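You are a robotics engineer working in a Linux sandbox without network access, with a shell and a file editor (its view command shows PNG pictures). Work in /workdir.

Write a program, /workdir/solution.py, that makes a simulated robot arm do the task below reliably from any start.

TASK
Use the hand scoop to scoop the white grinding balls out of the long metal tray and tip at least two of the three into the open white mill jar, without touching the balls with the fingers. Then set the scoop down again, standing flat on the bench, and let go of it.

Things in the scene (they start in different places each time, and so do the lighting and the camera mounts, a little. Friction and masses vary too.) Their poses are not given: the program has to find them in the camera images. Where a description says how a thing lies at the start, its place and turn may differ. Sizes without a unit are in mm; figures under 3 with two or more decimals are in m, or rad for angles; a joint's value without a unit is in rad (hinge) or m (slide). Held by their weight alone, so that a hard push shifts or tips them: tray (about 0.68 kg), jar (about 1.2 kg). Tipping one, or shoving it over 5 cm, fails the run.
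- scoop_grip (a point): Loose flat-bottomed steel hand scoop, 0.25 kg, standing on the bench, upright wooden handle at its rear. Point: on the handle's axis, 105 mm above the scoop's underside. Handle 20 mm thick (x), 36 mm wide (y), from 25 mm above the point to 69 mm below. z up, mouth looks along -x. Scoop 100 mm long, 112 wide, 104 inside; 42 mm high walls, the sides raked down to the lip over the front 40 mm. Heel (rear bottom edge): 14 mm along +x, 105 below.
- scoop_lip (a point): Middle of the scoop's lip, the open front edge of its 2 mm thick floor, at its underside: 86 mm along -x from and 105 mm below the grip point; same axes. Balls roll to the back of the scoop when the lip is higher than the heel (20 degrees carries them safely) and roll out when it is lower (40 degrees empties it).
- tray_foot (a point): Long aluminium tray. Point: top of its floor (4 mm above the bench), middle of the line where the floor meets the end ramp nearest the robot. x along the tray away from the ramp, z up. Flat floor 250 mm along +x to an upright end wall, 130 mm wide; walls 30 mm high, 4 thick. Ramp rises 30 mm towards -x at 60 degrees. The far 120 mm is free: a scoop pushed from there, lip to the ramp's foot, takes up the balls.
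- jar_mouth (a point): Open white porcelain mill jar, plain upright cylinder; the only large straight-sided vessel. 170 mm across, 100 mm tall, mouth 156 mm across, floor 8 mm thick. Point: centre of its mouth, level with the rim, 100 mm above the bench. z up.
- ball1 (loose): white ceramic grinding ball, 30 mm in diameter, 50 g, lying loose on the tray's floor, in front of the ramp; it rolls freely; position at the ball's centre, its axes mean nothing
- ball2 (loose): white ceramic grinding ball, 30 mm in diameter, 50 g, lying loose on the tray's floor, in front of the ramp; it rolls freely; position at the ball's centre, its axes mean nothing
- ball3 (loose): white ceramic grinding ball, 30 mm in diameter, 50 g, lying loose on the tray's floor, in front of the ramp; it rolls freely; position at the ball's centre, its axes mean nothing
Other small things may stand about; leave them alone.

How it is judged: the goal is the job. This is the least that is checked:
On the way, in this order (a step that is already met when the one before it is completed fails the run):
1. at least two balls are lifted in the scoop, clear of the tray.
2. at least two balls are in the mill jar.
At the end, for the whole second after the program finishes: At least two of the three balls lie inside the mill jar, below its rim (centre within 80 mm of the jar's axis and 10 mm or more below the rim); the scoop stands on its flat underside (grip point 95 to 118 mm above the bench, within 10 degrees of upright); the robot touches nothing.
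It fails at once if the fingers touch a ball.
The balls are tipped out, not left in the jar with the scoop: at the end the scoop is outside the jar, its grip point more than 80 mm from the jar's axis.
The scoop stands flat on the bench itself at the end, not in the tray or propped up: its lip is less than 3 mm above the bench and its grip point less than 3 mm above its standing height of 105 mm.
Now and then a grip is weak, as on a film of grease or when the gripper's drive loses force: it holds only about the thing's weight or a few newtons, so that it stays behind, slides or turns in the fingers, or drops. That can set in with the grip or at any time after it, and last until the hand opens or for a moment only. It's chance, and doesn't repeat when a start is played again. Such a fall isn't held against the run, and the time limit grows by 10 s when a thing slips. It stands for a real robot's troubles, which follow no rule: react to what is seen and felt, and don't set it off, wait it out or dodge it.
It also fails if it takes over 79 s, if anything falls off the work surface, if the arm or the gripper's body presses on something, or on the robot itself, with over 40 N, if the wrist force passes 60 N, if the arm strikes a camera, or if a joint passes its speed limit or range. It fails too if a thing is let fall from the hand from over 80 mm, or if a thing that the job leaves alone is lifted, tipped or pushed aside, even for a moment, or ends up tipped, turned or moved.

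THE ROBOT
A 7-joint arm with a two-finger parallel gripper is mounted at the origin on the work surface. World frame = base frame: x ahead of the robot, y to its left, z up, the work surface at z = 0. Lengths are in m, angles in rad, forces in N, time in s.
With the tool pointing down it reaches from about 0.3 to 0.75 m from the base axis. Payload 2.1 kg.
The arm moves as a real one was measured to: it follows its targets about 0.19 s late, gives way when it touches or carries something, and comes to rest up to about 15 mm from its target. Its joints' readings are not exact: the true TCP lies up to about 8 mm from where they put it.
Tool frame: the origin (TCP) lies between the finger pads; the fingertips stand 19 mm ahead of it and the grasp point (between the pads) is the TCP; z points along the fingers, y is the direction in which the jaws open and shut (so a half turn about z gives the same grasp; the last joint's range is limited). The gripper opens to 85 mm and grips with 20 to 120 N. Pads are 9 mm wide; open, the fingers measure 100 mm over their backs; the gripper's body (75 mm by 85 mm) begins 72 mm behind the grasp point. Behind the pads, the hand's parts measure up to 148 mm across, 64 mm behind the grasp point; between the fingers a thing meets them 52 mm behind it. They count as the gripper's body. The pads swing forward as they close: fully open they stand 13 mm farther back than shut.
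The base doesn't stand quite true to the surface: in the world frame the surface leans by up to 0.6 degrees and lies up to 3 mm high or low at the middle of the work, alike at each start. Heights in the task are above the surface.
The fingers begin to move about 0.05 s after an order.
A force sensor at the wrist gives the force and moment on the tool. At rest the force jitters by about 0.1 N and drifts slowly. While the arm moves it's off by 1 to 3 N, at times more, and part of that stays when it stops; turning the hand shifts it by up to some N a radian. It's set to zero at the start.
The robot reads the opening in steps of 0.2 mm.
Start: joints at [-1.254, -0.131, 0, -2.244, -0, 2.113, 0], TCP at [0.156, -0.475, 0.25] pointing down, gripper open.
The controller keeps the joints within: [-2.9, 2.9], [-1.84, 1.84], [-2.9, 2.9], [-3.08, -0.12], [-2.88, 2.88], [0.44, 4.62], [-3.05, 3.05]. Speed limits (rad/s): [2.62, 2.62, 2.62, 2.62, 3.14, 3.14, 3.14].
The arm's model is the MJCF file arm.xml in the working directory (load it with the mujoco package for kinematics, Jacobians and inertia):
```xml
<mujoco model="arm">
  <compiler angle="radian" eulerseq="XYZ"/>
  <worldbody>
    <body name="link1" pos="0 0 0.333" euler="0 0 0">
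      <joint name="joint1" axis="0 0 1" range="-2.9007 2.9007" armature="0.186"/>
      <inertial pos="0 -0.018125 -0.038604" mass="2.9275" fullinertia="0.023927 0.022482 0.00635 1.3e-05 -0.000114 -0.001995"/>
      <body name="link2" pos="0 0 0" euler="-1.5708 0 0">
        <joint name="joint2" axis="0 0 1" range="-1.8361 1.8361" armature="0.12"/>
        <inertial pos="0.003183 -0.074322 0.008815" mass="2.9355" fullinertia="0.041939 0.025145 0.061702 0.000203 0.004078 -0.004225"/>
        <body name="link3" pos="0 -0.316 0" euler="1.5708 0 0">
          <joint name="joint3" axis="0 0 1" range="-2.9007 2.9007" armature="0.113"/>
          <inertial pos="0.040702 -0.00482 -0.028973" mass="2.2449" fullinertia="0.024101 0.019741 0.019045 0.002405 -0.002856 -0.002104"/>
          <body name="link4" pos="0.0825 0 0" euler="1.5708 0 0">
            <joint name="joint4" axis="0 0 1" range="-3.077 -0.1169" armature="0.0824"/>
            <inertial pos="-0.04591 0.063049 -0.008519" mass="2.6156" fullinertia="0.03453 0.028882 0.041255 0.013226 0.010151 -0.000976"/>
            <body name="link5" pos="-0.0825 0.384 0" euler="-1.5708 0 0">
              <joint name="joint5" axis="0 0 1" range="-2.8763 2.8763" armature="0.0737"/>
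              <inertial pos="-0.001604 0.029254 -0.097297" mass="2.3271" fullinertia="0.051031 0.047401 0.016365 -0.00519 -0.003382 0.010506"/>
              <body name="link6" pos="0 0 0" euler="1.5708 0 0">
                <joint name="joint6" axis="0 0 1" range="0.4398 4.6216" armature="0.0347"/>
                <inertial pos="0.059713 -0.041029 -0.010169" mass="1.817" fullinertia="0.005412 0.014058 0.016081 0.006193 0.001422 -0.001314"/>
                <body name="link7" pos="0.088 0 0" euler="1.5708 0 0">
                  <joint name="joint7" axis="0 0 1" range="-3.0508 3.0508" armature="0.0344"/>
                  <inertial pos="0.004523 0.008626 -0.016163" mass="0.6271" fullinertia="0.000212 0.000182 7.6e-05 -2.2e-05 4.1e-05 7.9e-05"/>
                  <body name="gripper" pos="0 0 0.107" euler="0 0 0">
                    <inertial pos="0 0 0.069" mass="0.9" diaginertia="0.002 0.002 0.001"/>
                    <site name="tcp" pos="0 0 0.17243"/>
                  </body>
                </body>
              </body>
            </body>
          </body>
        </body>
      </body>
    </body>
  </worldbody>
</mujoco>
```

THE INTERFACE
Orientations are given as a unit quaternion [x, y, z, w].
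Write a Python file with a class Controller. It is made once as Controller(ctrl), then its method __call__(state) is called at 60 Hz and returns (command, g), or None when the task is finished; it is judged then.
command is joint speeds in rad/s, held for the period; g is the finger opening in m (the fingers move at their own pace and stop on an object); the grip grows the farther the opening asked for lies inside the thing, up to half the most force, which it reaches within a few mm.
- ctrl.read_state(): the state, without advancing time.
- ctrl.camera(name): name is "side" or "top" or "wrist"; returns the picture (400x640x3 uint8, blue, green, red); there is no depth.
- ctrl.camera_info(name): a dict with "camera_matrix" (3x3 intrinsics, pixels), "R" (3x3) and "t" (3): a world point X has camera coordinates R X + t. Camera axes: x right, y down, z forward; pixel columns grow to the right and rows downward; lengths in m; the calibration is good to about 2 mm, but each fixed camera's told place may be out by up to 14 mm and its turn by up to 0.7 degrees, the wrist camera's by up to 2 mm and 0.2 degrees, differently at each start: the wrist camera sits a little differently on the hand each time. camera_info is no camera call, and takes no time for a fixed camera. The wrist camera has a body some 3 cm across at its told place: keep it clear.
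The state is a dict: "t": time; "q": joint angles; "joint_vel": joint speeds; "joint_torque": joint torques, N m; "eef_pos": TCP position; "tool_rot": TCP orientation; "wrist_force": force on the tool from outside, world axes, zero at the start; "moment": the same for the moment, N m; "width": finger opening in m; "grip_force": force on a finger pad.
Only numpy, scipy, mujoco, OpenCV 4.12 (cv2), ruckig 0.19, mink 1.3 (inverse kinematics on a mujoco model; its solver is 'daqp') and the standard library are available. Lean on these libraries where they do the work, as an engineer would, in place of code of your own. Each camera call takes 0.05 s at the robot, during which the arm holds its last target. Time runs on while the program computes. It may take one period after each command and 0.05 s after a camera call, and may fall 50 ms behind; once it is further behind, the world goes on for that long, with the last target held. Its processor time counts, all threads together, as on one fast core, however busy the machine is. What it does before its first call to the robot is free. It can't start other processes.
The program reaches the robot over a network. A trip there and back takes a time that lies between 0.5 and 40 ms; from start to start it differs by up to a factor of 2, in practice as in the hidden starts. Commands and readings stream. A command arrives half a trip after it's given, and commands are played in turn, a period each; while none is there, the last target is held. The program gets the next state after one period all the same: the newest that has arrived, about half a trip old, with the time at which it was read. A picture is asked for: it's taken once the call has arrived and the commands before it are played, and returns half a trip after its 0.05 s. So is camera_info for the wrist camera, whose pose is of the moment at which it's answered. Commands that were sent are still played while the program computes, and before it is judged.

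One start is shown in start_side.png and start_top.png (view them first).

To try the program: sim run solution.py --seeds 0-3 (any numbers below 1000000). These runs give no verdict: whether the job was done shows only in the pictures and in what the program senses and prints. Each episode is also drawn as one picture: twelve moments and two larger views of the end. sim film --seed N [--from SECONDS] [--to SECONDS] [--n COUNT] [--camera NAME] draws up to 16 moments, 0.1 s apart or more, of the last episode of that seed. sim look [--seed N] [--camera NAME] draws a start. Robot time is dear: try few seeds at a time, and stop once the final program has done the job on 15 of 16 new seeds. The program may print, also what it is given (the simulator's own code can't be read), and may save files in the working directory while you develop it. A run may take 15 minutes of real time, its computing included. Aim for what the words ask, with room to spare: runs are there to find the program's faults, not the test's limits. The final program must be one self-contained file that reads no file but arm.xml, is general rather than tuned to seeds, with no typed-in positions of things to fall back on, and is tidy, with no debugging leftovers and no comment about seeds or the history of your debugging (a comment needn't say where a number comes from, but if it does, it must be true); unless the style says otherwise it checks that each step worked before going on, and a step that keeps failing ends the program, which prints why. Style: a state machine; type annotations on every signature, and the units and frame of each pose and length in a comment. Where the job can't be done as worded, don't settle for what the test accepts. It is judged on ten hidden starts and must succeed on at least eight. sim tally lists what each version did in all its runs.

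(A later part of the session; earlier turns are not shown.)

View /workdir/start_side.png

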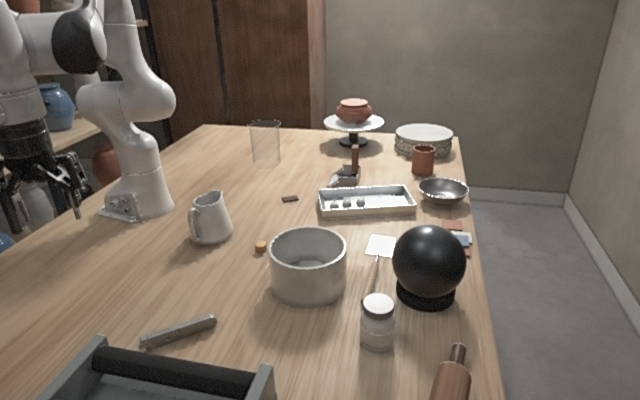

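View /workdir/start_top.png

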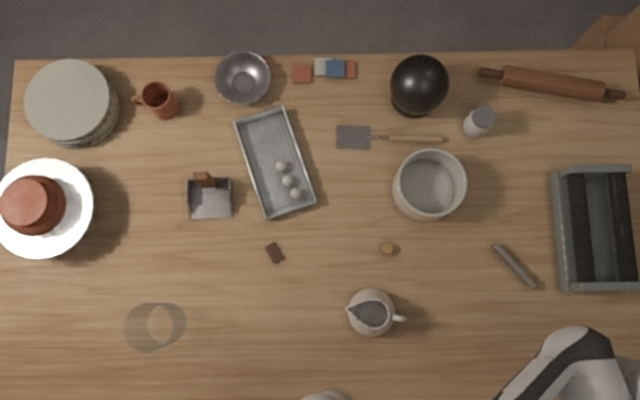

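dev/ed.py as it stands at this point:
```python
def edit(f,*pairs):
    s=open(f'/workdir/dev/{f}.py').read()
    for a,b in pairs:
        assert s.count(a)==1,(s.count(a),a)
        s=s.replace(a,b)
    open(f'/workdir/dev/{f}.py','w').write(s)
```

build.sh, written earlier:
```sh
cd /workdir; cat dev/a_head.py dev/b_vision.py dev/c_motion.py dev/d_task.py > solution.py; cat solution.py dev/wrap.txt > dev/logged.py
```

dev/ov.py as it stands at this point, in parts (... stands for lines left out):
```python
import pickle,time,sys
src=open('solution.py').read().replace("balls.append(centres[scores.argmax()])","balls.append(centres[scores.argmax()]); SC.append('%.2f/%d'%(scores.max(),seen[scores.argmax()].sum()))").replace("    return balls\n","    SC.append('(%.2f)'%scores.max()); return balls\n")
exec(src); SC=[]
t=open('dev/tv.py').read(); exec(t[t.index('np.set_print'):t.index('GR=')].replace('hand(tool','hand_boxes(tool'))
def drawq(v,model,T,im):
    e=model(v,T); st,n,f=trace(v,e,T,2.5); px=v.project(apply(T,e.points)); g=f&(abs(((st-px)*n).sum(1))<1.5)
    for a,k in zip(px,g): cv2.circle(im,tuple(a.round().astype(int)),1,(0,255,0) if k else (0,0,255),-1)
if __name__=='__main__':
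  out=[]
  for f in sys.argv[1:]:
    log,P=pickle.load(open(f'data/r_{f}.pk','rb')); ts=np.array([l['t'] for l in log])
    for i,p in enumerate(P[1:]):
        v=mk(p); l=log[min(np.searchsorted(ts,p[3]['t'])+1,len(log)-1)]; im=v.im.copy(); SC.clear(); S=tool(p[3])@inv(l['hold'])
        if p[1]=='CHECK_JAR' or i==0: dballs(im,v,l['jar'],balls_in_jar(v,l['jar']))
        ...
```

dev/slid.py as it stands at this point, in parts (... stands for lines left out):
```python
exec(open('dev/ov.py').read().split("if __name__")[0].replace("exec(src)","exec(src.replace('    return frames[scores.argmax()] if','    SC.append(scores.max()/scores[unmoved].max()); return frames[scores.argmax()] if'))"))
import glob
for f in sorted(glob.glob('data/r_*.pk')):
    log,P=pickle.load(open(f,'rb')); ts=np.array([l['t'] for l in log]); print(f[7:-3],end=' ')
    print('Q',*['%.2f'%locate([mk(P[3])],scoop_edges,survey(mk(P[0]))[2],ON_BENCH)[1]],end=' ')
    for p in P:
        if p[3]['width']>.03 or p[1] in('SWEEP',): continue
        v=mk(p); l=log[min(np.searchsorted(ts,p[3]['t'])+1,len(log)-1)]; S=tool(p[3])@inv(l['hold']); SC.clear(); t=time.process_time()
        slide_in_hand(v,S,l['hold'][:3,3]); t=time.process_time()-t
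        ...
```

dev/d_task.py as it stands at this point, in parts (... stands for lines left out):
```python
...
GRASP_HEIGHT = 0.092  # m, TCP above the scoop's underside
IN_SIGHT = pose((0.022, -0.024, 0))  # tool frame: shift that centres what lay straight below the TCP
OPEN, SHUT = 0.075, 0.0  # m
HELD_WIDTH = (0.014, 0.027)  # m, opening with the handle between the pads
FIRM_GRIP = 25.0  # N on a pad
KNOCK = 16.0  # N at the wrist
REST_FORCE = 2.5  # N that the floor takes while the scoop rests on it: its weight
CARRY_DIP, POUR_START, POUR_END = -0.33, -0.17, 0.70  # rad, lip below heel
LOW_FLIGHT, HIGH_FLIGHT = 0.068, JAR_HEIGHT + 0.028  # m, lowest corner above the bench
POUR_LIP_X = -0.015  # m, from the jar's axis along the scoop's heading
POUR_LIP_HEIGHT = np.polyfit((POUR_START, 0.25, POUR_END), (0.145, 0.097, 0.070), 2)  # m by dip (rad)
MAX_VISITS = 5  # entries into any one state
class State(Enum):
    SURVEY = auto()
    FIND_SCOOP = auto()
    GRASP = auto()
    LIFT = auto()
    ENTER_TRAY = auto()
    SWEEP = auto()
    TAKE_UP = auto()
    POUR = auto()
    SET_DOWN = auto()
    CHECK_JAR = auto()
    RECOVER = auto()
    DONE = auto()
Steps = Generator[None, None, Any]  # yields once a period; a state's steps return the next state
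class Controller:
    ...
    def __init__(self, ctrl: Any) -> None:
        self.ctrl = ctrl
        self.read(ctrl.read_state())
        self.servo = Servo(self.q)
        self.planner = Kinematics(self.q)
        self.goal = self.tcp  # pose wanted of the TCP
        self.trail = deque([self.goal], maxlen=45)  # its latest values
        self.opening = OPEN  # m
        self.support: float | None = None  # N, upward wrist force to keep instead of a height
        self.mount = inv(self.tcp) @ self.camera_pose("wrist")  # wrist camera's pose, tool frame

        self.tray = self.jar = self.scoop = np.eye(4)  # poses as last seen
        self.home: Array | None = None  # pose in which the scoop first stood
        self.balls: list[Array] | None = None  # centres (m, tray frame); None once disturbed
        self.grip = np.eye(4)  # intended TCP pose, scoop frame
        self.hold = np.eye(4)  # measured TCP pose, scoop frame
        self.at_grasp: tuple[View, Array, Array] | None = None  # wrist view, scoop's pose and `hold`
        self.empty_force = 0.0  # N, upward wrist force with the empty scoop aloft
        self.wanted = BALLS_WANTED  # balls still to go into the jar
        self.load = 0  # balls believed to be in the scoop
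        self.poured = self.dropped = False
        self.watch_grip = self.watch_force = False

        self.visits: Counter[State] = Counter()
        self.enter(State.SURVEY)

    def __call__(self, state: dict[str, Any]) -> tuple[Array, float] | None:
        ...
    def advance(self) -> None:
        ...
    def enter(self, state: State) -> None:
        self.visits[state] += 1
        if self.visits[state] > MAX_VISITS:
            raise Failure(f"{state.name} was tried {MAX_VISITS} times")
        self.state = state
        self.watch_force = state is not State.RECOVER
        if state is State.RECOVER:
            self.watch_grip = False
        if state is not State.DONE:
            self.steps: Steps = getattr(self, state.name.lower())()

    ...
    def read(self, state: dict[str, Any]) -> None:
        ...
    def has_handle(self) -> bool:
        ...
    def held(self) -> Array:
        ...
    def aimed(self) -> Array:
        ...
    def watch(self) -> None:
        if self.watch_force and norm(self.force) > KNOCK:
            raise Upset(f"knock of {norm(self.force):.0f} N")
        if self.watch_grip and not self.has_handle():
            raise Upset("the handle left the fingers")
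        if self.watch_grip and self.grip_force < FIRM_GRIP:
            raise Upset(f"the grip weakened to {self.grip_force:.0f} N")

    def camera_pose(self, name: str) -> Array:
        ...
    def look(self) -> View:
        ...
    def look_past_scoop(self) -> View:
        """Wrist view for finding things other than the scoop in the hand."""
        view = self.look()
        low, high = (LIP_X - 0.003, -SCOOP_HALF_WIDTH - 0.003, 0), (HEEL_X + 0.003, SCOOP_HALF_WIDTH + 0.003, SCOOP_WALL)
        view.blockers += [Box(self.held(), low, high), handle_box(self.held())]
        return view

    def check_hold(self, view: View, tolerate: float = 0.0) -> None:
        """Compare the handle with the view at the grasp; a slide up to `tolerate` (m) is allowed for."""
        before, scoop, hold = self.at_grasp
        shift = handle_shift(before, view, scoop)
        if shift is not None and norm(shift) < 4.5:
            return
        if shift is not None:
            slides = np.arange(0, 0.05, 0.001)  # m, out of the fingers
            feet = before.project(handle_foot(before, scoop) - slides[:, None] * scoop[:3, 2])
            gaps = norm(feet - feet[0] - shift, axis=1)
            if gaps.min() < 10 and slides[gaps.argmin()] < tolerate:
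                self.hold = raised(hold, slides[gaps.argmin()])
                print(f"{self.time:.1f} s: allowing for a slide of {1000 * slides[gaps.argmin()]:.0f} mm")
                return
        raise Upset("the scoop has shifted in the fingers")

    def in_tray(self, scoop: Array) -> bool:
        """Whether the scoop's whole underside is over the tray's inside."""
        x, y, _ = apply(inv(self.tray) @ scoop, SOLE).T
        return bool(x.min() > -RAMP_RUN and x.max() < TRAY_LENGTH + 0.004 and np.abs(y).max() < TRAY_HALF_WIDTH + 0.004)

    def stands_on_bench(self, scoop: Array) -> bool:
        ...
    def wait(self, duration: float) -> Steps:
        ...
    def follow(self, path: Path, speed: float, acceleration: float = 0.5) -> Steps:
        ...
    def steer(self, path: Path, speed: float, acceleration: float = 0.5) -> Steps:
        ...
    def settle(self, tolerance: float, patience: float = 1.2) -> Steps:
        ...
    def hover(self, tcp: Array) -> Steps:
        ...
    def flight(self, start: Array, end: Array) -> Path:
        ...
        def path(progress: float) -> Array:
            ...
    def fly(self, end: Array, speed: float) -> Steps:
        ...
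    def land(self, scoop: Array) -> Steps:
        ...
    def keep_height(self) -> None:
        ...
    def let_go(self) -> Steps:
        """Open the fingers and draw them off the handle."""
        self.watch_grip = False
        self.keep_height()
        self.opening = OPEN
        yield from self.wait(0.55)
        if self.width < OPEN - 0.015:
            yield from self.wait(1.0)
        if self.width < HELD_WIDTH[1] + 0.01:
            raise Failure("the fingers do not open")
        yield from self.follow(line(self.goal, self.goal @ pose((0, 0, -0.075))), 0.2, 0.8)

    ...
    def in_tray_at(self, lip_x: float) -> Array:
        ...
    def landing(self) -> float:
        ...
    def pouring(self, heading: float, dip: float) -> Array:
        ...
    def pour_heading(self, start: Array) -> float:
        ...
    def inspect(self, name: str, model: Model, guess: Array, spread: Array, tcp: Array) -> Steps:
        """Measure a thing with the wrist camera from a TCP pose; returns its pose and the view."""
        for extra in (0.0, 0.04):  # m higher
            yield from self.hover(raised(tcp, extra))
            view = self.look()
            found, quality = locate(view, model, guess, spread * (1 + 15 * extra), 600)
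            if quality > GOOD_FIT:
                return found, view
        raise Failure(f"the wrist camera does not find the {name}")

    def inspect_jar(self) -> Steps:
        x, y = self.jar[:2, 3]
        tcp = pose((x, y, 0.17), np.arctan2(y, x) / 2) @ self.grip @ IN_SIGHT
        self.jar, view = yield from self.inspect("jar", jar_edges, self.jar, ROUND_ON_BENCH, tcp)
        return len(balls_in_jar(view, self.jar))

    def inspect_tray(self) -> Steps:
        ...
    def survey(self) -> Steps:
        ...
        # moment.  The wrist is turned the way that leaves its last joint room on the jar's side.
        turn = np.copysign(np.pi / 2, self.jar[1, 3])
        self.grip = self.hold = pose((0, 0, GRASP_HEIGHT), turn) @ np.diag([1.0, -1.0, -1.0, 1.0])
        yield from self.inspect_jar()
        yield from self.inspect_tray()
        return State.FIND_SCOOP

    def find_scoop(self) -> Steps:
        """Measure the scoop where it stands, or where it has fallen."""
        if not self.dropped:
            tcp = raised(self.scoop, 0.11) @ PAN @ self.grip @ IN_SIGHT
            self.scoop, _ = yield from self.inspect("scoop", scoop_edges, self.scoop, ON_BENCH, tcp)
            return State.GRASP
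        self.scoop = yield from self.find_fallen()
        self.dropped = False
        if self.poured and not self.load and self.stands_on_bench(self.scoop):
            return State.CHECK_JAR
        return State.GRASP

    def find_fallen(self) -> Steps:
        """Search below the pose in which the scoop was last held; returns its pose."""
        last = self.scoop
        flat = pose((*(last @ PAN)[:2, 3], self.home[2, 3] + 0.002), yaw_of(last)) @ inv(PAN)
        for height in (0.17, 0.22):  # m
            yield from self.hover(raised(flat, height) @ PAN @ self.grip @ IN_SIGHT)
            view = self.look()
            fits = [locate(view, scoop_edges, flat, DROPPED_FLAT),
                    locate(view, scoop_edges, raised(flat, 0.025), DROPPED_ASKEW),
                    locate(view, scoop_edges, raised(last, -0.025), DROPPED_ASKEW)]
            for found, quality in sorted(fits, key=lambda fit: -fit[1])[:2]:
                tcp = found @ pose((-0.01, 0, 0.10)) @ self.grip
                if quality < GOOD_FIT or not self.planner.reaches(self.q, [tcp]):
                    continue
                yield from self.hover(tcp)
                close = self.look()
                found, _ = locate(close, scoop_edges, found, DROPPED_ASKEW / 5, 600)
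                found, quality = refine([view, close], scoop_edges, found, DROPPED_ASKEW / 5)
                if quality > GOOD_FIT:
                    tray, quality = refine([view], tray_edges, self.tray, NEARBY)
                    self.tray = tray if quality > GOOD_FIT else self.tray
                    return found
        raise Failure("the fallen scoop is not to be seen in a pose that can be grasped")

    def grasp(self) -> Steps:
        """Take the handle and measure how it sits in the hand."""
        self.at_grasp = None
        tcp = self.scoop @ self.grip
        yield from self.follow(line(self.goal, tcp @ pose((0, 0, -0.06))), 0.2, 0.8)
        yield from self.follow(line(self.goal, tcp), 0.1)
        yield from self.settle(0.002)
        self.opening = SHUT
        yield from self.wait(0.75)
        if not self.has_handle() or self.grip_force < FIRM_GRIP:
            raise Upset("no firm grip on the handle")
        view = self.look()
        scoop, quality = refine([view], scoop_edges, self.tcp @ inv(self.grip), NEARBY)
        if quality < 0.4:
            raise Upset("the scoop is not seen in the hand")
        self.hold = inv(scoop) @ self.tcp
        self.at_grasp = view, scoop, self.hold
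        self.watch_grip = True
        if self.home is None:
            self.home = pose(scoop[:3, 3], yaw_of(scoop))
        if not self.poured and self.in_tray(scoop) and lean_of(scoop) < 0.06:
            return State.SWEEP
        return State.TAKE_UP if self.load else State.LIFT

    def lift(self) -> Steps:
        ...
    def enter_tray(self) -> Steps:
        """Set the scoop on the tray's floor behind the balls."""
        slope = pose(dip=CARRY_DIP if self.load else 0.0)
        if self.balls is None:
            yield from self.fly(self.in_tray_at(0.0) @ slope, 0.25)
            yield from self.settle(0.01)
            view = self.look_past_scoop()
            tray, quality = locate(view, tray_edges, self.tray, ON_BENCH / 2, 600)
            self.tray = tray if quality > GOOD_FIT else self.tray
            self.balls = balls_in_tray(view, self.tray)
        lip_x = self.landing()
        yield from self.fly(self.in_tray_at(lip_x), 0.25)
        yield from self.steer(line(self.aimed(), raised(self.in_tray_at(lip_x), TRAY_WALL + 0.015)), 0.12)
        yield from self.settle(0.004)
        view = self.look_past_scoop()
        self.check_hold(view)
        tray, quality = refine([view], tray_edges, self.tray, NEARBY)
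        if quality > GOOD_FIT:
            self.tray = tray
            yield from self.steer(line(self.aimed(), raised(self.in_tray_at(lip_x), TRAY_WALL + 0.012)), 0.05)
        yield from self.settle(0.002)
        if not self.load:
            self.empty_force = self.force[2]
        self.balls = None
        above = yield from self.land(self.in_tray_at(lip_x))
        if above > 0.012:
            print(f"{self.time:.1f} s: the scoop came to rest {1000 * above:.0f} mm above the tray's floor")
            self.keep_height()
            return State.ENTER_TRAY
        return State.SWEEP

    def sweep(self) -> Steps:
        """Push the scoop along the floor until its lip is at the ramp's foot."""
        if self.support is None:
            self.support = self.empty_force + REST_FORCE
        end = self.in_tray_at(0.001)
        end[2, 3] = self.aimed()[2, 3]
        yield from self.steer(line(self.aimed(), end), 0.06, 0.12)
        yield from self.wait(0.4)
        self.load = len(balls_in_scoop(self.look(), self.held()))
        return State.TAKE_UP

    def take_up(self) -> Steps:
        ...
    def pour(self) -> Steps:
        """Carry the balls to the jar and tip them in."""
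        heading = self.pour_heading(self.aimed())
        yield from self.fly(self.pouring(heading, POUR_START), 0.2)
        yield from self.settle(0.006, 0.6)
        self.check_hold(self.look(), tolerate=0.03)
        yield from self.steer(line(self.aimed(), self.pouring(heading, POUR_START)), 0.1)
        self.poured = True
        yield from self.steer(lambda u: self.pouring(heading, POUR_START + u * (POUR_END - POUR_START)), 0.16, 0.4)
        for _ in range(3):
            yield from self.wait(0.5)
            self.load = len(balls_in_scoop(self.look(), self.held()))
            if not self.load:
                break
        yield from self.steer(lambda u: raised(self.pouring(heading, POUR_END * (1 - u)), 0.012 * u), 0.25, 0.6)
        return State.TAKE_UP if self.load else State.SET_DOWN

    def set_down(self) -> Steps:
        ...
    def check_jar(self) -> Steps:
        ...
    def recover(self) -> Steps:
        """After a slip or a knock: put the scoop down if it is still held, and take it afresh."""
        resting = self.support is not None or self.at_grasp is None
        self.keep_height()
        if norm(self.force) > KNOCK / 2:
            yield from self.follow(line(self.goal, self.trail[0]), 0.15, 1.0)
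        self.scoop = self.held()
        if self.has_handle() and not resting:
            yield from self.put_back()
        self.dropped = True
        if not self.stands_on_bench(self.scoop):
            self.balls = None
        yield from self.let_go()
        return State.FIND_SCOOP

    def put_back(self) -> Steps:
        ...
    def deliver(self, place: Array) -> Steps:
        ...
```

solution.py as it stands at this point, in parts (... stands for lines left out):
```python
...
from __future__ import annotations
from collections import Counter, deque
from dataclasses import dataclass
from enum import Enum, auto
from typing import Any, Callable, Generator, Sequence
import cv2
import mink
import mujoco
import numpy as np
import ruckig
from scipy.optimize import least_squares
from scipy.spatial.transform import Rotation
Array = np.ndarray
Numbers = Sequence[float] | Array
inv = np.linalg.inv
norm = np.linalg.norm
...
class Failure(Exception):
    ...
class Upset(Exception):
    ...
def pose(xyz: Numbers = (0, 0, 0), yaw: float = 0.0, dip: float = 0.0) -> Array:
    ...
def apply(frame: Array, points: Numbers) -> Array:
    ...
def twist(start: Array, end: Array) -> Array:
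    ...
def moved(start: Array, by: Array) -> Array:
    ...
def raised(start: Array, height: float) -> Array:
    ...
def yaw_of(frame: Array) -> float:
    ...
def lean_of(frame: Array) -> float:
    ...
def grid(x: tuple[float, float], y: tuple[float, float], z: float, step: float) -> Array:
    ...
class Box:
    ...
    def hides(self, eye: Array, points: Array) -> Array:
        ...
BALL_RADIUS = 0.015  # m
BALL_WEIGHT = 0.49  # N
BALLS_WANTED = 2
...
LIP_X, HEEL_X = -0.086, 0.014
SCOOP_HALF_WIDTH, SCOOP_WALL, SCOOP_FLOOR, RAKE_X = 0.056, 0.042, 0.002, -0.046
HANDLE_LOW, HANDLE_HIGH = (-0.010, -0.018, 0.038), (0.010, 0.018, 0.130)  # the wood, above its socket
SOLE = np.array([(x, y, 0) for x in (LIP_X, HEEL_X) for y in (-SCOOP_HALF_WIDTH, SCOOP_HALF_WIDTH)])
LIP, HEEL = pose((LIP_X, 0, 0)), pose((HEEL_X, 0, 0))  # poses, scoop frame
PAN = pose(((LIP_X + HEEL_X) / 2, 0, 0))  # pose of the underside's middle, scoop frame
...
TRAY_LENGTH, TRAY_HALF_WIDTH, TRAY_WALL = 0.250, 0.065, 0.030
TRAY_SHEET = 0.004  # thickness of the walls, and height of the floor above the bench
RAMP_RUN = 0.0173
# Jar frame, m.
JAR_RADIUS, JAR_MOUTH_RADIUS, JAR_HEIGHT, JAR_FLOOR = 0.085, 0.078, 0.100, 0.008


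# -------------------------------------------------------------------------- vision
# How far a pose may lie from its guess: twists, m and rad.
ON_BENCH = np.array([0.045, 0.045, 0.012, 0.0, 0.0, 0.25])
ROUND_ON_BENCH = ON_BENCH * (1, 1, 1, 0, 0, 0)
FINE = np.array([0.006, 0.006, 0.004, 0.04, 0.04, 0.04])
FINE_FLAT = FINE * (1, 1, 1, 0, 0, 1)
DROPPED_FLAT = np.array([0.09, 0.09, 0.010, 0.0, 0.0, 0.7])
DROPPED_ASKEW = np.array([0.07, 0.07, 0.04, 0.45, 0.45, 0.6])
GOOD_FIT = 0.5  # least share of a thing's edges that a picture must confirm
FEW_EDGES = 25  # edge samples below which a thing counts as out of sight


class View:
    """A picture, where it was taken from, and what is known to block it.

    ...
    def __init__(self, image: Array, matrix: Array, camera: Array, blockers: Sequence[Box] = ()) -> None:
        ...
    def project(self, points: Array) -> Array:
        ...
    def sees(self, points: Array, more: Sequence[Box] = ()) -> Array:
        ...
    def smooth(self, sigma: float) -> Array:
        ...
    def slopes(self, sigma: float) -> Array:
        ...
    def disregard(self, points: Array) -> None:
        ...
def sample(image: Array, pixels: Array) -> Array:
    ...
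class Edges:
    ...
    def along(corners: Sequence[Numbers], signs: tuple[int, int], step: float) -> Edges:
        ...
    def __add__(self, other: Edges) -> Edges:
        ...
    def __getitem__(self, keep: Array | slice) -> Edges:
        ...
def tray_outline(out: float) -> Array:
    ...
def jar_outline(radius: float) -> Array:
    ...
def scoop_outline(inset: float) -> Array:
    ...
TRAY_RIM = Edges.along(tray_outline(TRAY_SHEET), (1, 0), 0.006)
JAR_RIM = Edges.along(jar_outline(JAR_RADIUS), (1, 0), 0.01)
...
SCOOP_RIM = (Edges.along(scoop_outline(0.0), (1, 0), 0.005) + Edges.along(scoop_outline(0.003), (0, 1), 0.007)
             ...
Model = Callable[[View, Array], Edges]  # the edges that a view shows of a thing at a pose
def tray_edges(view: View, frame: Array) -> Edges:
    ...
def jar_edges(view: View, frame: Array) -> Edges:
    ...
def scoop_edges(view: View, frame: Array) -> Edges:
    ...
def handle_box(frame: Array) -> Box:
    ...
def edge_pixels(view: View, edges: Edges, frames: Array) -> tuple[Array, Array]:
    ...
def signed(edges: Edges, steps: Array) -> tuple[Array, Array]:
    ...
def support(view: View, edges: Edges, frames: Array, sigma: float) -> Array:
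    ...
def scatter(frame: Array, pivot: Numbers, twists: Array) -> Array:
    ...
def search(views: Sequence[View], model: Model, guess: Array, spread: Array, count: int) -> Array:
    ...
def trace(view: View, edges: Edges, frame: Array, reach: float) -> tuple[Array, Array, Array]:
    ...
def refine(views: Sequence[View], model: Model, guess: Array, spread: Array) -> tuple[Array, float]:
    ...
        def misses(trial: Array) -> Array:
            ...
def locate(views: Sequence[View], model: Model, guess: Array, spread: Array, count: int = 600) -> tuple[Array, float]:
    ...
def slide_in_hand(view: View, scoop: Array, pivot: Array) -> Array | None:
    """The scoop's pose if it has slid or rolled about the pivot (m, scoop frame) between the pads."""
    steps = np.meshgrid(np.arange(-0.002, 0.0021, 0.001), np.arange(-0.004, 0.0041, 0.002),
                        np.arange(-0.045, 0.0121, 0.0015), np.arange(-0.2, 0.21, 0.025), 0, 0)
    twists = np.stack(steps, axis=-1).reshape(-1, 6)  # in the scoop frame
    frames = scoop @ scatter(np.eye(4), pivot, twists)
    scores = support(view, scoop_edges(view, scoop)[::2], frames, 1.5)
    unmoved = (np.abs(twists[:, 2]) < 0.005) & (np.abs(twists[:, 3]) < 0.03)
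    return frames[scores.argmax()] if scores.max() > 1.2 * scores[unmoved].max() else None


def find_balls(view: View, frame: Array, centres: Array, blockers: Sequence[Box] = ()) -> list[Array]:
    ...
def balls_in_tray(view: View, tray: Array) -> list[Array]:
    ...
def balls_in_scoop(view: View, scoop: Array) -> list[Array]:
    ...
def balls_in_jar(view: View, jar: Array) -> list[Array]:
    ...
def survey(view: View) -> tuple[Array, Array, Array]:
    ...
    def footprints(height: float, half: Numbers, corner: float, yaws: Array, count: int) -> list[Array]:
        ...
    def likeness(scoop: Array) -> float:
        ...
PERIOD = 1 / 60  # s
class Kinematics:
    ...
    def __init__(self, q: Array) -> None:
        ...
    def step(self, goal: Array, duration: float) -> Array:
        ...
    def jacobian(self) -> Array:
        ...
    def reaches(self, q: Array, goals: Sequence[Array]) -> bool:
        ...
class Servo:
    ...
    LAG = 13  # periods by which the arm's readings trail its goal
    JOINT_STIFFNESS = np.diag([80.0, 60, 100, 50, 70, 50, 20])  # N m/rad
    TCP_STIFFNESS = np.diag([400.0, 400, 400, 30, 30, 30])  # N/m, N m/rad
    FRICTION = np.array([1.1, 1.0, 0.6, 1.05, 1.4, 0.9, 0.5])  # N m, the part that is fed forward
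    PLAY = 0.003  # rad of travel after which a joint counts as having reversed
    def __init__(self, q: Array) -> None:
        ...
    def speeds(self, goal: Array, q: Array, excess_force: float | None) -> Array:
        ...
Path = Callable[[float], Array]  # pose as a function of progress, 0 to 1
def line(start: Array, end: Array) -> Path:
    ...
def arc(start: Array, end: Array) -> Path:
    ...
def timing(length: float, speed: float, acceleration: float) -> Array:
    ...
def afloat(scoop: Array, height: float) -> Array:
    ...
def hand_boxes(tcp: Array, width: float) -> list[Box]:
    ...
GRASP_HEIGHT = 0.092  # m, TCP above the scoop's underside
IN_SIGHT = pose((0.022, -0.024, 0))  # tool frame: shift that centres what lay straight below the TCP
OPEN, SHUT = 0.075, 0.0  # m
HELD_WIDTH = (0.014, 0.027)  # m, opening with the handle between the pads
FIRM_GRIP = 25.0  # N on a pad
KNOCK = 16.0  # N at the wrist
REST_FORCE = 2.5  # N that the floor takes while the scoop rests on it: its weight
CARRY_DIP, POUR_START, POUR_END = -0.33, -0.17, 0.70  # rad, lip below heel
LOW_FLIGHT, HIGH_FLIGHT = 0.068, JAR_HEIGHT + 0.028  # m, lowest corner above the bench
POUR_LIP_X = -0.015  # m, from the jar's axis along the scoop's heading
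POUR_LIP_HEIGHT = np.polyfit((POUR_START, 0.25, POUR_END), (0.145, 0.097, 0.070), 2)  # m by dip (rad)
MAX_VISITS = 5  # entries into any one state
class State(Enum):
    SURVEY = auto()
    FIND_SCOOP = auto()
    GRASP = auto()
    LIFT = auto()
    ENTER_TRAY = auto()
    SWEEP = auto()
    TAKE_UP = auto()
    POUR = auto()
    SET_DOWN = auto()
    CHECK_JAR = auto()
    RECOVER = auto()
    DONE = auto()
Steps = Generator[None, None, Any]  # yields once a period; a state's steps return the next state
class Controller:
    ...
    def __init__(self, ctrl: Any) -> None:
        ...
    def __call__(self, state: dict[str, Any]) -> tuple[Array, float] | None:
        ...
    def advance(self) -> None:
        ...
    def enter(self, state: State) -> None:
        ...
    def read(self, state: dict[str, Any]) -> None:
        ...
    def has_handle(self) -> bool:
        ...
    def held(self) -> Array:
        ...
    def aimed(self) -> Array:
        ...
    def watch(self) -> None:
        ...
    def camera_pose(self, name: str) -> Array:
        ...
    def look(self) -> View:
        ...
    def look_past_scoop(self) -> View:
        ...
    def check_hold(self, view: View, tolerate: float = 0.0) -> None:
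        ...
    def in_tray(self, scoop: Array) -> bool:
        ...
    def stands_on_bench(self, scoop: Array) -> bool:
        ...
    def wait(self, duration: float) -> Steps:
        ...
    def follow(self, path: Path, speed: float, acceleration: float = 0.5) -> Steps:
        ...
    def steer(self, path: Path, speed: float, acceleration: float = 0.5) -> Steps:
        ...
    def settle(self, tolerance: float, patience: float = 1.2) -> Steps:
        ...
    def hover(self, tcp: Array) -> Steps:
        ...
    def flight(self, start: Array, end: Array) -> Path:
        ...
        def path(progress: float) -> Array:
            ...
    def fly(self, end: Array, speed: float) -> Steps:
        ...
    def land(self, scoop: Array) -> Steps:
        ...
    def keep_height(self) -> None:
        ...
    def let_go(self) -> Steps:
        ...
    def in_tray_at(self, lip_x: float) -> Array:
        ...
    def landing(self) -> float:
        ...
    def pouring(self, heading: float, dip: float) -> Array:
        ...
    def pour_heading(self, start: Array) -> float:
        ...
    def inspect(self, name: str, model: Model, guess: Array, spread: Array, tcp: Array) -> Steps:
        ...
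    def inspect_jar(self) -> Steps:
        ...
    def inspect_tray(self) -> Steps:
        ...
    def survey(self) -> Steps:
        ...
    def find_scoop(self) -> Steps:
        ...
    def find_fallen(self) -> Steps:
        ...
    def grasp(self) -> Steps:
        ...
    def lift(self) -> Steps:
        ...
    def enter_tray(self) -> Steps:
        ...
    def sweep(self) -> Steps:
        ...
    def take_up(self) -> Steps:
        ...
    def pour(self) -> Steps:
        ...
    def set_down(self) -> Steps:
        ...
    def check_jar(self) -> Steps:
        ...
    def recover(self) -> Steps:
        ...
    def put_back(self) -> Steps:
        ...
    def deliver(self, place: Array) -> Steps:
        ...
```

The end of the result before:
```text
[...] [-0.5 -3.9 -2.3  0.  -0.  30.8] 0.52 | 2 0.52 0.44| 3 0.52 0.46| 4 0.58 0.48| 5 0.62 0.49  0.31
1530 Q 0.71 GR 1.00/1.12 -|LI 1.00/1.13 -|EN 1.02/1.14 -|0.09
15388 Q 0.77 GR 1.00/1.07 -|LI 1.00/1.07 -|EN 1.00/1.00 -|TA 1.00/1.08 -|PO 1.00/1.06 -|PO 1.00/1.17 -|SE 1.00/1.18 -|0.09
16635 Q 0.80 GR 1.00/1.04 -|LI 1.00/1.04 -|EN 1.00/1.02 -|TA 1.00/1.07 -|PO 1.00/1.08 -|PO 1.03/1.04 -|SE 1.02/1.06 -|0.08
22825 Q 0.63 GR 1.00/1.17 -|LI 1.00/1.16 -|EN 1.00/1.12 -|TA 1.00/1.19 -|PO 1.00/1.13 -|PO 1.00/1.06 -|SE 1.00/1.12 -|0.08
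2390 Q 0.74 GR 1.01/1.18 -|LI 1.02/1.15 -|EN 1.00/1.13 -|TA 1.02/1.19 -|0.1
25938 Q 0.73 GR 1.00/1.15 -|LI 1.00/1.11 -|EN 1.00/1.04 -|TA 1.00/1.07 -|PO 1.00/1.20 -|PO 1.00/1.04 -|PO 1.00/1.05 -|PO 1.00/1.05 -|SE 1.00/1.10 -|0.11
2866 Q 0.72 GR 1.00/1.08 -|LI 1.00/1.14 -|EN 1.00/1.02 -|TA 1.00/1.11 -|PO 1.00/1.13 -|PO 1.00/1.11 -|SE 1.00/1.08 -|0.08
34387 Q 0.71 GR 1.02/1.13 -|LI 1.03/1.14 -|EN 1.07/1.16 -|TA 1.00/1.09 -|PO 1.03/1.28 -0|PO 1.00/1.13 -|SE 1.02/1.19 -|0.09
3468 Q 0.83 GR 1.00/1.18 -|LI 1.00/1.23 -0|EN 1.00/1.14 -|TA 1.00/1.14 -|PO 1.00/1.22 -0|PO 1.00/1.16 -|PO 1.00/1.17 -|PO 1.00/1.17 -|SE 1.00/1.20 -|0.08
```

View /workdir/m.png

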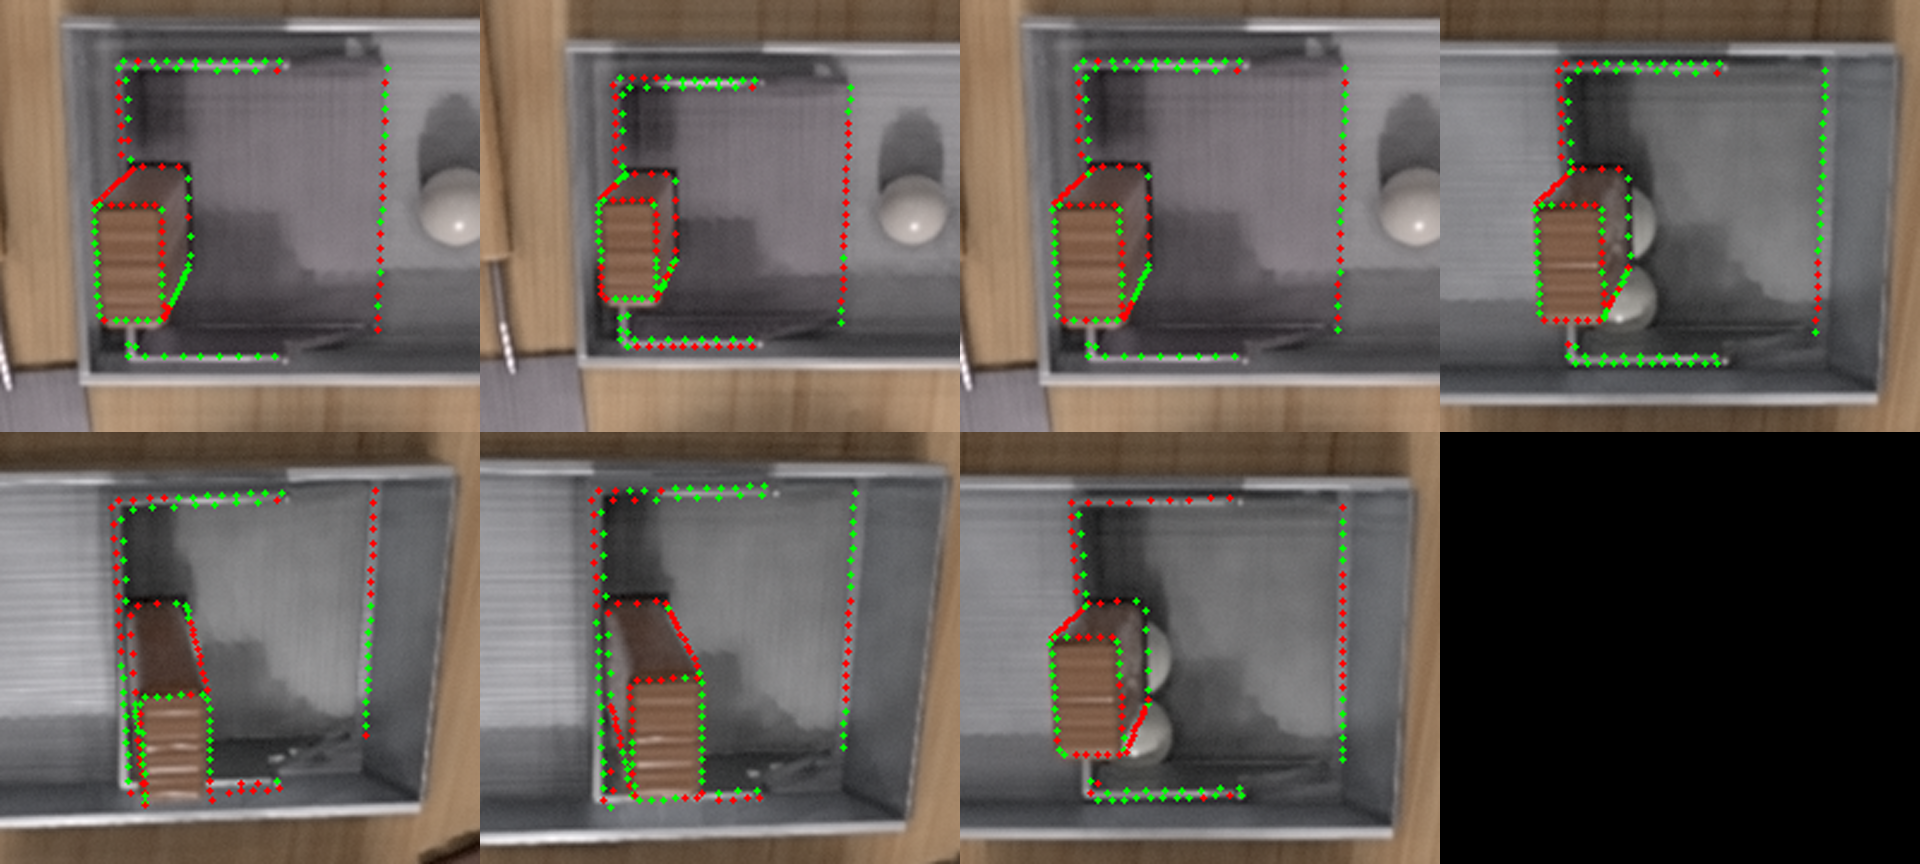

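```bash
cd /workdir; cat > dev/top.py <<'E'
exec(open('dev/ov.py').read().split("if __name__")[0])
import glob
def f(before,after,scoop):
    c=before.project(apply(scoop,[(x,y,.13) for x in (-.007,.007) for y in (-.021,.016) if 1]) if apply(inv(scoop),before.eye)[1]<0 else apply(scoop,[(x,y,.13) for x in (-.007,.007) for y in (.021,-.016)]))
    u0,u1=np.sort(c[:,0])[1:3].astype(int); v0,v1=int(c[:,1].min()),int(min(c[:,1].max(),385))
    a,b=(np.ascontiguousarray(v.slopes(1.2)[...,3]) for v in (before,after)); a,b=np.tanh(a/.1),np.tanh(b/.1)
    r=cv2.matchTemplate(b[v0-60:v1+10,u0-6:u1+6],a[v0:v1,u0:u1],cv2.TM_CCOEFF_NORMED); k=r.max(1); o=k.copy(); o[54:67]=-1
    return '%d %.2f/%.2f'%(k.argmax()-60,k[54:67].max(),o.max())
for fn in sorted(glob.glob('data/r_*.pk')):
    log,P=pickle.load(open(fn,'rb')); ts=np.array([l['t'] for l in log]); print(fn[7:-3],end=' ')
    for p in P:
        if p[3]['width']>.03: continue
        v=mk(p); l=log[min(np.searchsorted(ts,p[3]['t'])+1,len(log)-1)]
        if p[1]=='GRASP': ref=v; S=tool(p[3])@inv(l['hold']); continue
        print(p[1][:2],f(ref,v,S),end=' | ')
    print()
E
python3 dev/top.py
```

```text
1530 LI 0 0.98/0.49 | EN 0 0.96/0.47 | 
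15388 LI 0 0.98/0.41 | EN 0 0.98/0.41 | SW 0 0.97/0.42 | TA 0 0.98/0.41 | PO 0 0.77/0.38 | PO 0 0.40/0.18 | SE -1 0.96/0.43 | 
16635 LI 0 0.98/0.28 | EN 0 0.94/0.28 | SW 0 0.91/0.26 | TA 0 0.96/0.28 | PO 0 0.44/0.18 | PO -9 0.24/0.27 | SE 0 0.97/0.28 | 
22825 LI 0 0.88/0.37 | EN -1 0.19/0.18 | SW -1 0.23/0.19 | TA -26 0.08/0.28 | PO -26 0.18/0.25 | PO -27 0.15/0.30 | SE 0 0.86/0.40 | 
2390 LI 0 0.99/0.62 | EN 0 0.93/0.60 | SW 0 0.89/0.62 | TA 0 0.88/0.60 | 
25938 LI 0 0.95/0.45 | EN 10 0.20/0.47 | TA 0 0.50/0.44 | PO -20 0.24/0.37 | PO 0 0.60/0.28 | PO 0 0.60/0.26 | PO 0 0.61/0.28 | SE 0 0.93/0.43 | 
2866 LI 0 0.97/0.21 | EN 0 0.93/0.20 | SW 0 0.92/0.21 | TA 0 0.89/0.21 | PO 0 0.24/0.22 | PO -54 0.03/0.11 | SE 0 0.94/0.21 | 
34387 LI 0 0.98/0.29 | EN 0 0.87/0.23 | SW 0 0.83/0.25 | TA 0 0.85/0.27 | PO 0 0.52/0.29 | PO 0 0.45/0.28 | SE 0 0.97/0.28 | 
3468 LI 0 0.98/0.18 | EN 0 0.86/0.16 | TA 0 0.75/0.19 | PO 0 0.91/0.16 | PO 0 0.65/0.12 | PO 0 0.63/0.11 | PO 0 0.63/0.11 | SE 0 0.94/0.19 |
```

```bash
cd /workdir; sim film --seed 4 --from 43 --to 73 --n 16 --camera wrist
```

```text
picture: /workdir/pics/part_0_4.png
```

View /workdir/pics/part_0_4.png

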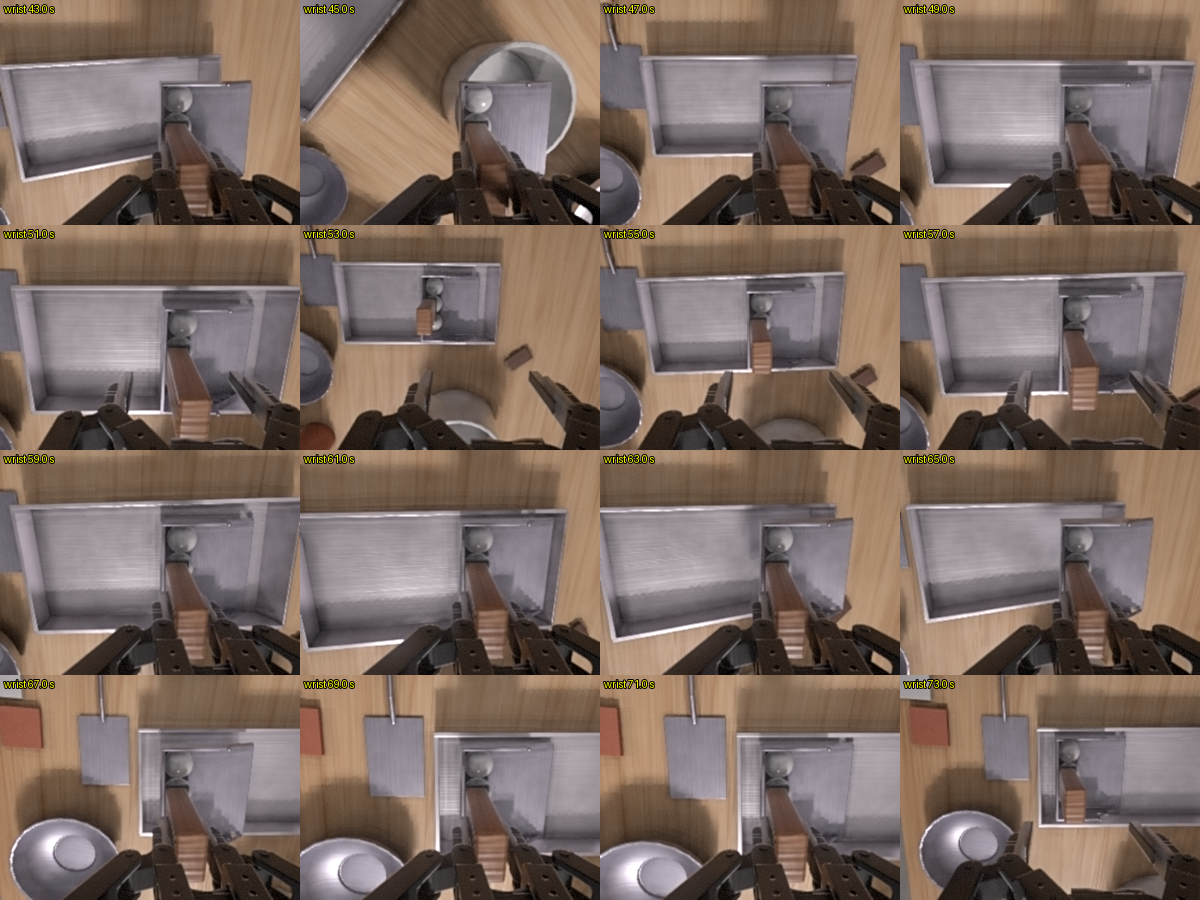

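```bash
cd /workdir/dev; python3 - <<'E'
from ed import edit
s=open('d_task.py').read()
a=s.index("    def check_hold(");b=s.index("    def in_tray(")
s=s[:a]+'''    def look_for_scoop(self) -> View:
        """Wrist view without the rims of tray and jar; updates their poses, as a fall may shift them."""
        view = self.look()
        if self.dropped:
            self.tray = self.remeasured(view, tray_edges, self.tray)
            self.jar = self.remeasured(view, jar_edges, self.jar, FINE_FLAT * ROUND)
        view.disregard(apply(self.tray, tray_outline(TRAY_SHEET / 2)))
        view.disregard(apply(self.jar, jar_outline((JAR_RADIUS + JAR_MOUTH_RADIUS) / 2)))
        return view

    @staticmethod
    def remeasured(view: View, model: Model, known: Array, spread: Array = FINE_FLAT) -> Array:
        """A known pose, corrected by the view if that shows the thing well."""
        found, quality = refine([view], model, known, spread)
        return found if quality > 0.6 else known

    def check_hold(self, view: View, tolerate: float = 0.0) -> None:
        """See that the scoop sits in the hand as it did; a slide up to `tolerate` (m) is allowed for."""
        slid = slide_in_hand(view, self.held(), self.hold[:3, 3])
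        if slid is None:
            return
        hold = inv(slid) @ self.tcp
        slide = norm(hold[:3, 3] - self.hold[:3, 3])  # m
        if slide >= tolerate:
            raise Upset(f"the scoop has slid {1000 * slide:.0f} mm in the fingers")
        print(f"{self.time:.1f} s: allowing for a slide of {1000 * slide:.0f} mm")
        self.hold = hold

'''+s[b:]
a=s.index("    def find_scoop(");b=s.index("    def grasp(")
s=s[:a]+'''    def find_scoop(self) -> Steps:
        """Measure the scoop where it stands, or where it has fallen."""
        last = self.scoop
        middle = (last @ PAN)[:2, 3]  # m, world
        flat = pose((*middle, self.jar[2, 3]), yaw_of(last)) @ inv(PAN)
        lowest = 0.19 if self.dropped and norm(middle - self.jar[:2, 3]) < 0.16 else 0.12  # m
        for height, wider in ((lowest, 1.0), (lowest + 0.07, 1.5)):
            yield from self.hover(raised(flat, height) @ PAN @ self.grip @ IN_SIGHT)
            view = self.look_for_scoop()
            spread = (DROPPED_FLAT if self.dropped else ON_BENCH) * (wider, wider, 1, 1, 1, wider)
            found, quality = locate([view], scoop_edges, flat, spread, 1500)
            if self.dropped:
                askew, best = max((locate([view], scoop_edges, guess, wider * DROPPED_ASKEW, 3000)
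                                   for guess in (raised(flat, 0.025), raised(last, -0.025))), key=lambda fit: fit[1])
                if lean_of(askew) > 0.1 and best > GOOD_FIT and quality < max(GOOD_FIT, best - 0.12):
                    found, quality = yield from self.confirm_askew(view, askew)
            if quality > GOOD_FIT:
                self.scoop, self.dropped = found, False
                finished = self.poured and not self.load and self.stands_on_bench(found)
                return State.CHECK_JAR if finished else State.GRASP
        raise Failure("the scoop is not to be seen in a pose that can be grasped")

    def confirm_askew(self, view: View, guess: Array) -> Steps:
        """Measure a leaning scoop from a second place; returns its pose and the fit's quality."""
        tcp = guess @ pose((-0.01, 0, 0.10)) @ self.grip
        if not self.planner.reaches(self.q, [tcp, guess @ self.grip]):
            return guess, 0.0
        yield from self.hover(tcp)
        views = [view, self.look_for_scoop()]
        found, quality = locate(views, scoop_edges, guess, DROPPED_ASKEW / 3, 1500)
        if lean_of(found) < 0.1:
            return locate(views, scoop_edges, pose(found[:3, 3], yaw_of(found)), 2 * FINE_FLAT)
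        return found, quality

'''+s[b:]
open('d_task.py','w').write(s)
edit('b_vision',("ROUND_ON_BENCH = ON_BENCH * (1, 1, 1, 0, 0, 0)\n",""),("GOOD_FIT = 0.5 ","ROUND = np.array([1, 1, 1, 0, 0, 0])  # factor for a thing whose turn does not show\nGOOD_FIT = 0.45 "),
("< 0.005) & (np.abs(twists[:, 3]) < 0.03)","< 0.007) & (np.abs(twists[:, 3]) < 0.06)"),("> 1.2 * scores","> 1.1 * scores"),("0.09, 0.09, 0.010,","0.09, 0.09, 0.008,"))
edit('d_task',
("locate(view, model,","locate([view], model,"),(", 600)\n            if quality > GOOD_FIT:\n                return found, view",")\n            if quality > GOOD_FIT:\n                return found, view"),
("ROUND_ON_BENCH","ON_BENCH * ROUND"),
("locate(view, tray_edges, self.tray, ON_BENCH / 2, 600)","locate([view], tray_edges, self.tray, ON_BENCH / 2)"),
("""        tray, quality = refine([view], tray_edges, self.tray, NEARBY)
        if quality > GOOD_FIT:
            self.tray = tray
            yield from self.steer""","""        self.tray = self.remeasured(view, tray_edges, self.tray)
        yield from self.steer"""),
("inv(self.grip), NEARBY)\n        if quality < 0.4:","inv(self.grip), FINE_FLAT * (1, 1, 0, 1, 1, 1))\n        if quality < 0.3:"),
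("        self.at_grasp = view, scoop, self.hold\n",""),("        self.at_grasp = None\n","        self.aloft = False\n"),
("        self.at_grasp: tuple[View, Array, Array] | None = None  # wrist view, scoop's pose and `hold`\n",""),
("self.poured = self.dropped = False","self.poured = self.dropped = self.aloft = False"),
("        resting = self.support is not None or self.at_grasp is None\n","        resting = self.support is not None or not self.aloft\n"),
("        self.watch_grip = True\n","        self.watch_grip = self.aloft = True\n"),
("        self.watch_grip = False\n        self.keep_height()","        self.watch_grip = self.aloft = False\n        self.keep_height()"),
("""        view = self.look()
        self.scoop, quality = locate(view, scoop_edges, self.home, DROPPED_ASKEW / 5, 600)
        if quality > GOOD_FIT and""","""        self.scoop, quality = locate([self.look_for_scoop()], scoop_edges, self.home, 2 * FINE_FLAT)
        if quality > GOOD_FIT and"""),
("self.load = len(balls_in_scoop(self.look(), self.held()))\n        return State.TAKE_UP","self.load = max(self.load, len(balls_in_scoop(self.look(), self.held())))\n        return State.TAKE_UP"),
("""        if self.watch_force and norm(self.force) > KNOCK:
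            raise Upset(f"knock of {norm(self.force):.0f} N")""","""        self.loads.append(norm(self.force))
        if self.watch_force and np.median(self.loads) > KNOCK:
            raise Upset(f"a knock of {np.median(self.loads):.0f} N")"""),
("        self.watch_grip = self.watch_force = False\n","        self.watch_grip = self.watch_force = False\n        self.loads = deque([0.0], maxlen=3)  # N, latest sizes of the wrist force\n"),
)
s=open('wrap.txt').read().replace("_spy('handle_shift',lambda a,r:None if r is None else '%d,%d'%tuple(r))","_spy('refine',lambda a,r:'r%s%.2f'%(a[1].__name__[0],r[1]) if len(a[0])==1 and a[0][0].blockers and a[3] is not None else '')").replace("print(NOTES)","print(*NOTES)")
s=s.replace("_spy('locate',lambda a,r:'%s %.2f'%(a[1].__name__[0],r[1]))\n","")
open('wrap.txt','w').write(s)
E
sh build.sh; cd ..; sed -i 's/0,0,.010/0,0,.02/; s/(0,0,.01)/(0,0,.02)/' dev/slid.py; python3 dev/slid.py;  sim run dev/logged.py --seeds 3,4,7,10,11,41 | grep -v picture
```

```text
1530 Q 0.71 GR 1.00/1.42 1|LI 1.00/1.42 -1|EN 1.00/1.32 -2|0.1
15388 Q 0.77 GR 1.00/1.41 2|LI 1.00/1.43 2|EN 1.00/1.12 2|TA 1.00/1.59 2|PO 1.00/1.12 2|PO 1.00/1.16 -1|SE 1.00/1.47 -1|0.09
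16635 Q 0.80 GR 1.00/1.37 4|LI 1.00/1.37 4|EN 1.00/1.09 -|TA 1.00/1.39 1|PO 1.00/1.20 2|PO 1.00/1.01 -|SE 1.00/1.31 4|0.09
22825 Q 0.63 GR 1.00/1.39 0|LI 1.00/1.46 0|EN 1.00/1.18 -3|TA 1.00/1.69 -1|PO 1.00/1.24 -4|PO 1.00/1.22 5|SE 1.00/1.48 0|0.09
2390 Q 0.74 GR 1.00/1.19 -4|LI 1.00/1.14 1|EN 1.00/1.09 -|TA 1.00/1.44 1|0.1
25938 Q 0.73 GR 1.00/1.47 -1|LI 1.00/1.46 1|EN 1.00/1.22 2|TA 1.00/1.44 -1|PO 1.00/1.26 1|PO 1.00/1.24 1|PO 1.00/1.23 1|PO 1.00/1.22 1|SE 1.00/1.45 2|0.11
2866 Q 0.72 GR 1.00/1.29 2|LI 1.00/1.37 1|EN 1.00/1.05 -|TA 1.00/1.44 4|PO 1.00/1.20 1|PO 1.00/1.14 1|SE 1.00/1.36 1|0.09
34387 Q 0.71 GR 1.00/1.44 -1|LI 1.00/1.49 -1|EN 1.00/1.38 -4|TA 1.00/1.50 -2|PO 1.00/1.47 -1|PO 1.00/1.36 -4|SE 1.00/1.48 -4|0.09
3468 Q 0.83 GR 1.00/1.33 1|LI 1.00/1.40 1|EN 1.00/1.20 1|TA 1.00/1.52 1|PO 1.00/1.23 1|PO 1.00/1.20 -1|PO 1.00/1.20 -1|PO 1.00/1.20 -1|SE 1.00/1.40 1|0.09
seed 3: ran (47.78 s, 2.32 s of it while the program computed)
  peaks (forces smoothed over 0.04 s; joint_speed as a share of its limit): {'wrist_N': 5.2, 'joint_speed': 0.36}
  printed:
    log 1530
    26.2 s: balls in the scoop: 3 before lifting, 0 in sight, 2.2 by weight
    46.2 s: 3 balls in the jar
    SURVEY 0.0 FIND_SCOOP 5.6 GRASP 7.6 LIFT 11.2 ENTER_TRAY 12.4 SWEEP 20.0 TAKE_UP 23.4 POUR 26.2 SET_DOWN 34.5 CHECK_JAR 43.0 DONE 46.2
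       rj1.00 rt0.70 rs0.74 rs0.68 rt1.00 rs0.71 rj0.99
seed 4: ran (50.08 s, 2.32 s of it while the program computed)
  peaks (forces smoothed over 0.04 s; joint_speed as a share of its limit): {'wrist_N': 5.17, 'joint_speed': 0.35}
  printed:
    log 9006
    27.2 s: balls in the scoop: 2 before lifting, 1 in sight, 2.7 by weight
    48.4 s: 3 balls in the jar
    SURVEY 0.0 FIND_SCOOP 5.7 GRASP 8.0 LIFT 11.6 ENTER_TRAY 12.8 SWEEP 20.9 TAKE_UP 24.4 POUR 27.2 SET_DOWN 35.4 CHECK_JAR 45.0 DONE 48.4
        rj1.00 rt0.63 rs0.72 rs0.70 rt1.00 rs0.70 rj0.99
seed 7: stopped at 79.00 s: out of time (79.0 s, 3.84 s of it while the program computed)
  peaks (forces smoothed over 0.04 s; joint_speed as a share of its limit): {'wrist_N': 4.51, 'joint_speed': 0.36}
  printed:
    log 2390
    26.9 s: balls in the scoop: 1 before lifting, 0 in sight, 2.5 by weight
    41.6 s: balls in the scoop: 1 before lifting, 0 in sight, 2.1 by weight
    56.1 s: balls in the scoop: 1 before lifting, 0 in sight, 2.4 by weight
    70.6 s: balls in the scoop: 1 before lifting, 0 in sight, 2.0 by weight
    SURVEY 0.0 FIND_SCOOP 5.5 GRASP 7.8 LIFT 11.1 ENTER_TRAY 12.3 SWEEP 20.7 TAKE_UP 24.1 ENTER_TRAY 26.9 SWEEP 35.4 TAKE_UP 38.8 ENTER_TRAY 41.6 SWEEP 49.9 TAKE_UP 53.3 ENTER_TRAY 56.1 SWEEP 64.3 TAKE_UP 67.7 ENTER_TRAY 70.6
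       rj1.00 rt0.82 rs0.69 rs0.59 rt1.00 rt0.95 rt1.00 rt0.93 rt1.00 rt0.93 rt1.00 rt0.93 rt1.00
seed 10: ran (48.28 s, 2.29 s of it while the program computed)
  peaks (forces smoothed over 0.04 s; joint_speed as a share of its limit): {'wrist_N': 5.28, 'joint_speed': 0.44}
  printed:
    log 22073
    26.0 s: balls in the scoop: 2 before lifting, 1 in sight, 4.3 by weight
    46.6 s: 3 balls in the jar
    SURVEY 0.0 FIND_SCOOP 5.5 GRASP 7.4 LIFT 11.5 ENTER_TRAY 12.6 SWEEP 19.6 TAKE_UP 23.1 POUR 26.0 SET_DOWN 34.1 CHECK_JAR 43.5 DONE 46.6
       rj1.00 rt0.86 rs0.64 rs0.61 rt1.00 rs0.73 rj1.00
seed 11: ran (49.48 s, 2.18 s of it while the program computed)
  peaks (forces smoothed over 0.04 s; joint_speed as a share of its limit): {'wrist_N': 4.99, 'joint_speed': 0.5}
  printed:
    log 15544
    26.4 s: balls in the scoop: 2 before lifting, 1 in sight, 2.4 by weight
    47.8 s: 2 balls in the jar
    SURVEY 0.0 FIND_SCOOP 5.8 GRASP 7.9 LIFT 11.6 ENTER_TRAY 12.7 SWEEP 20.2 TAKE_UP 23.6 POUR 26.4 SET_DOWN 34.8 CHECK_JAR 44.4 DONE 47.8
       rj0.99 rt0.71 rs0.68 rs0.72 rt1.00 rs0.77 rj1.00
seed 41: ran (13.14 s, 1.1 s of it while the program computed)
  peaks (forces smoothed over 0.04 s; joint_speed as a share of its limit): {'wrist_N': 3.18, 'joint_speed': 0.48}
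  printed:
    log 4974
    11.8 s: giving up in ENTER_TRAY: the tray has no free place within reach for the scoop
    SURVEY 0.0 FIND_SCOOP 5.0 GRASP 7.0 LIFT 10.5 ENTER_TRAY 11.7
       rj1.00 rt0.67 rs0.86 rs0.77
6 run
```

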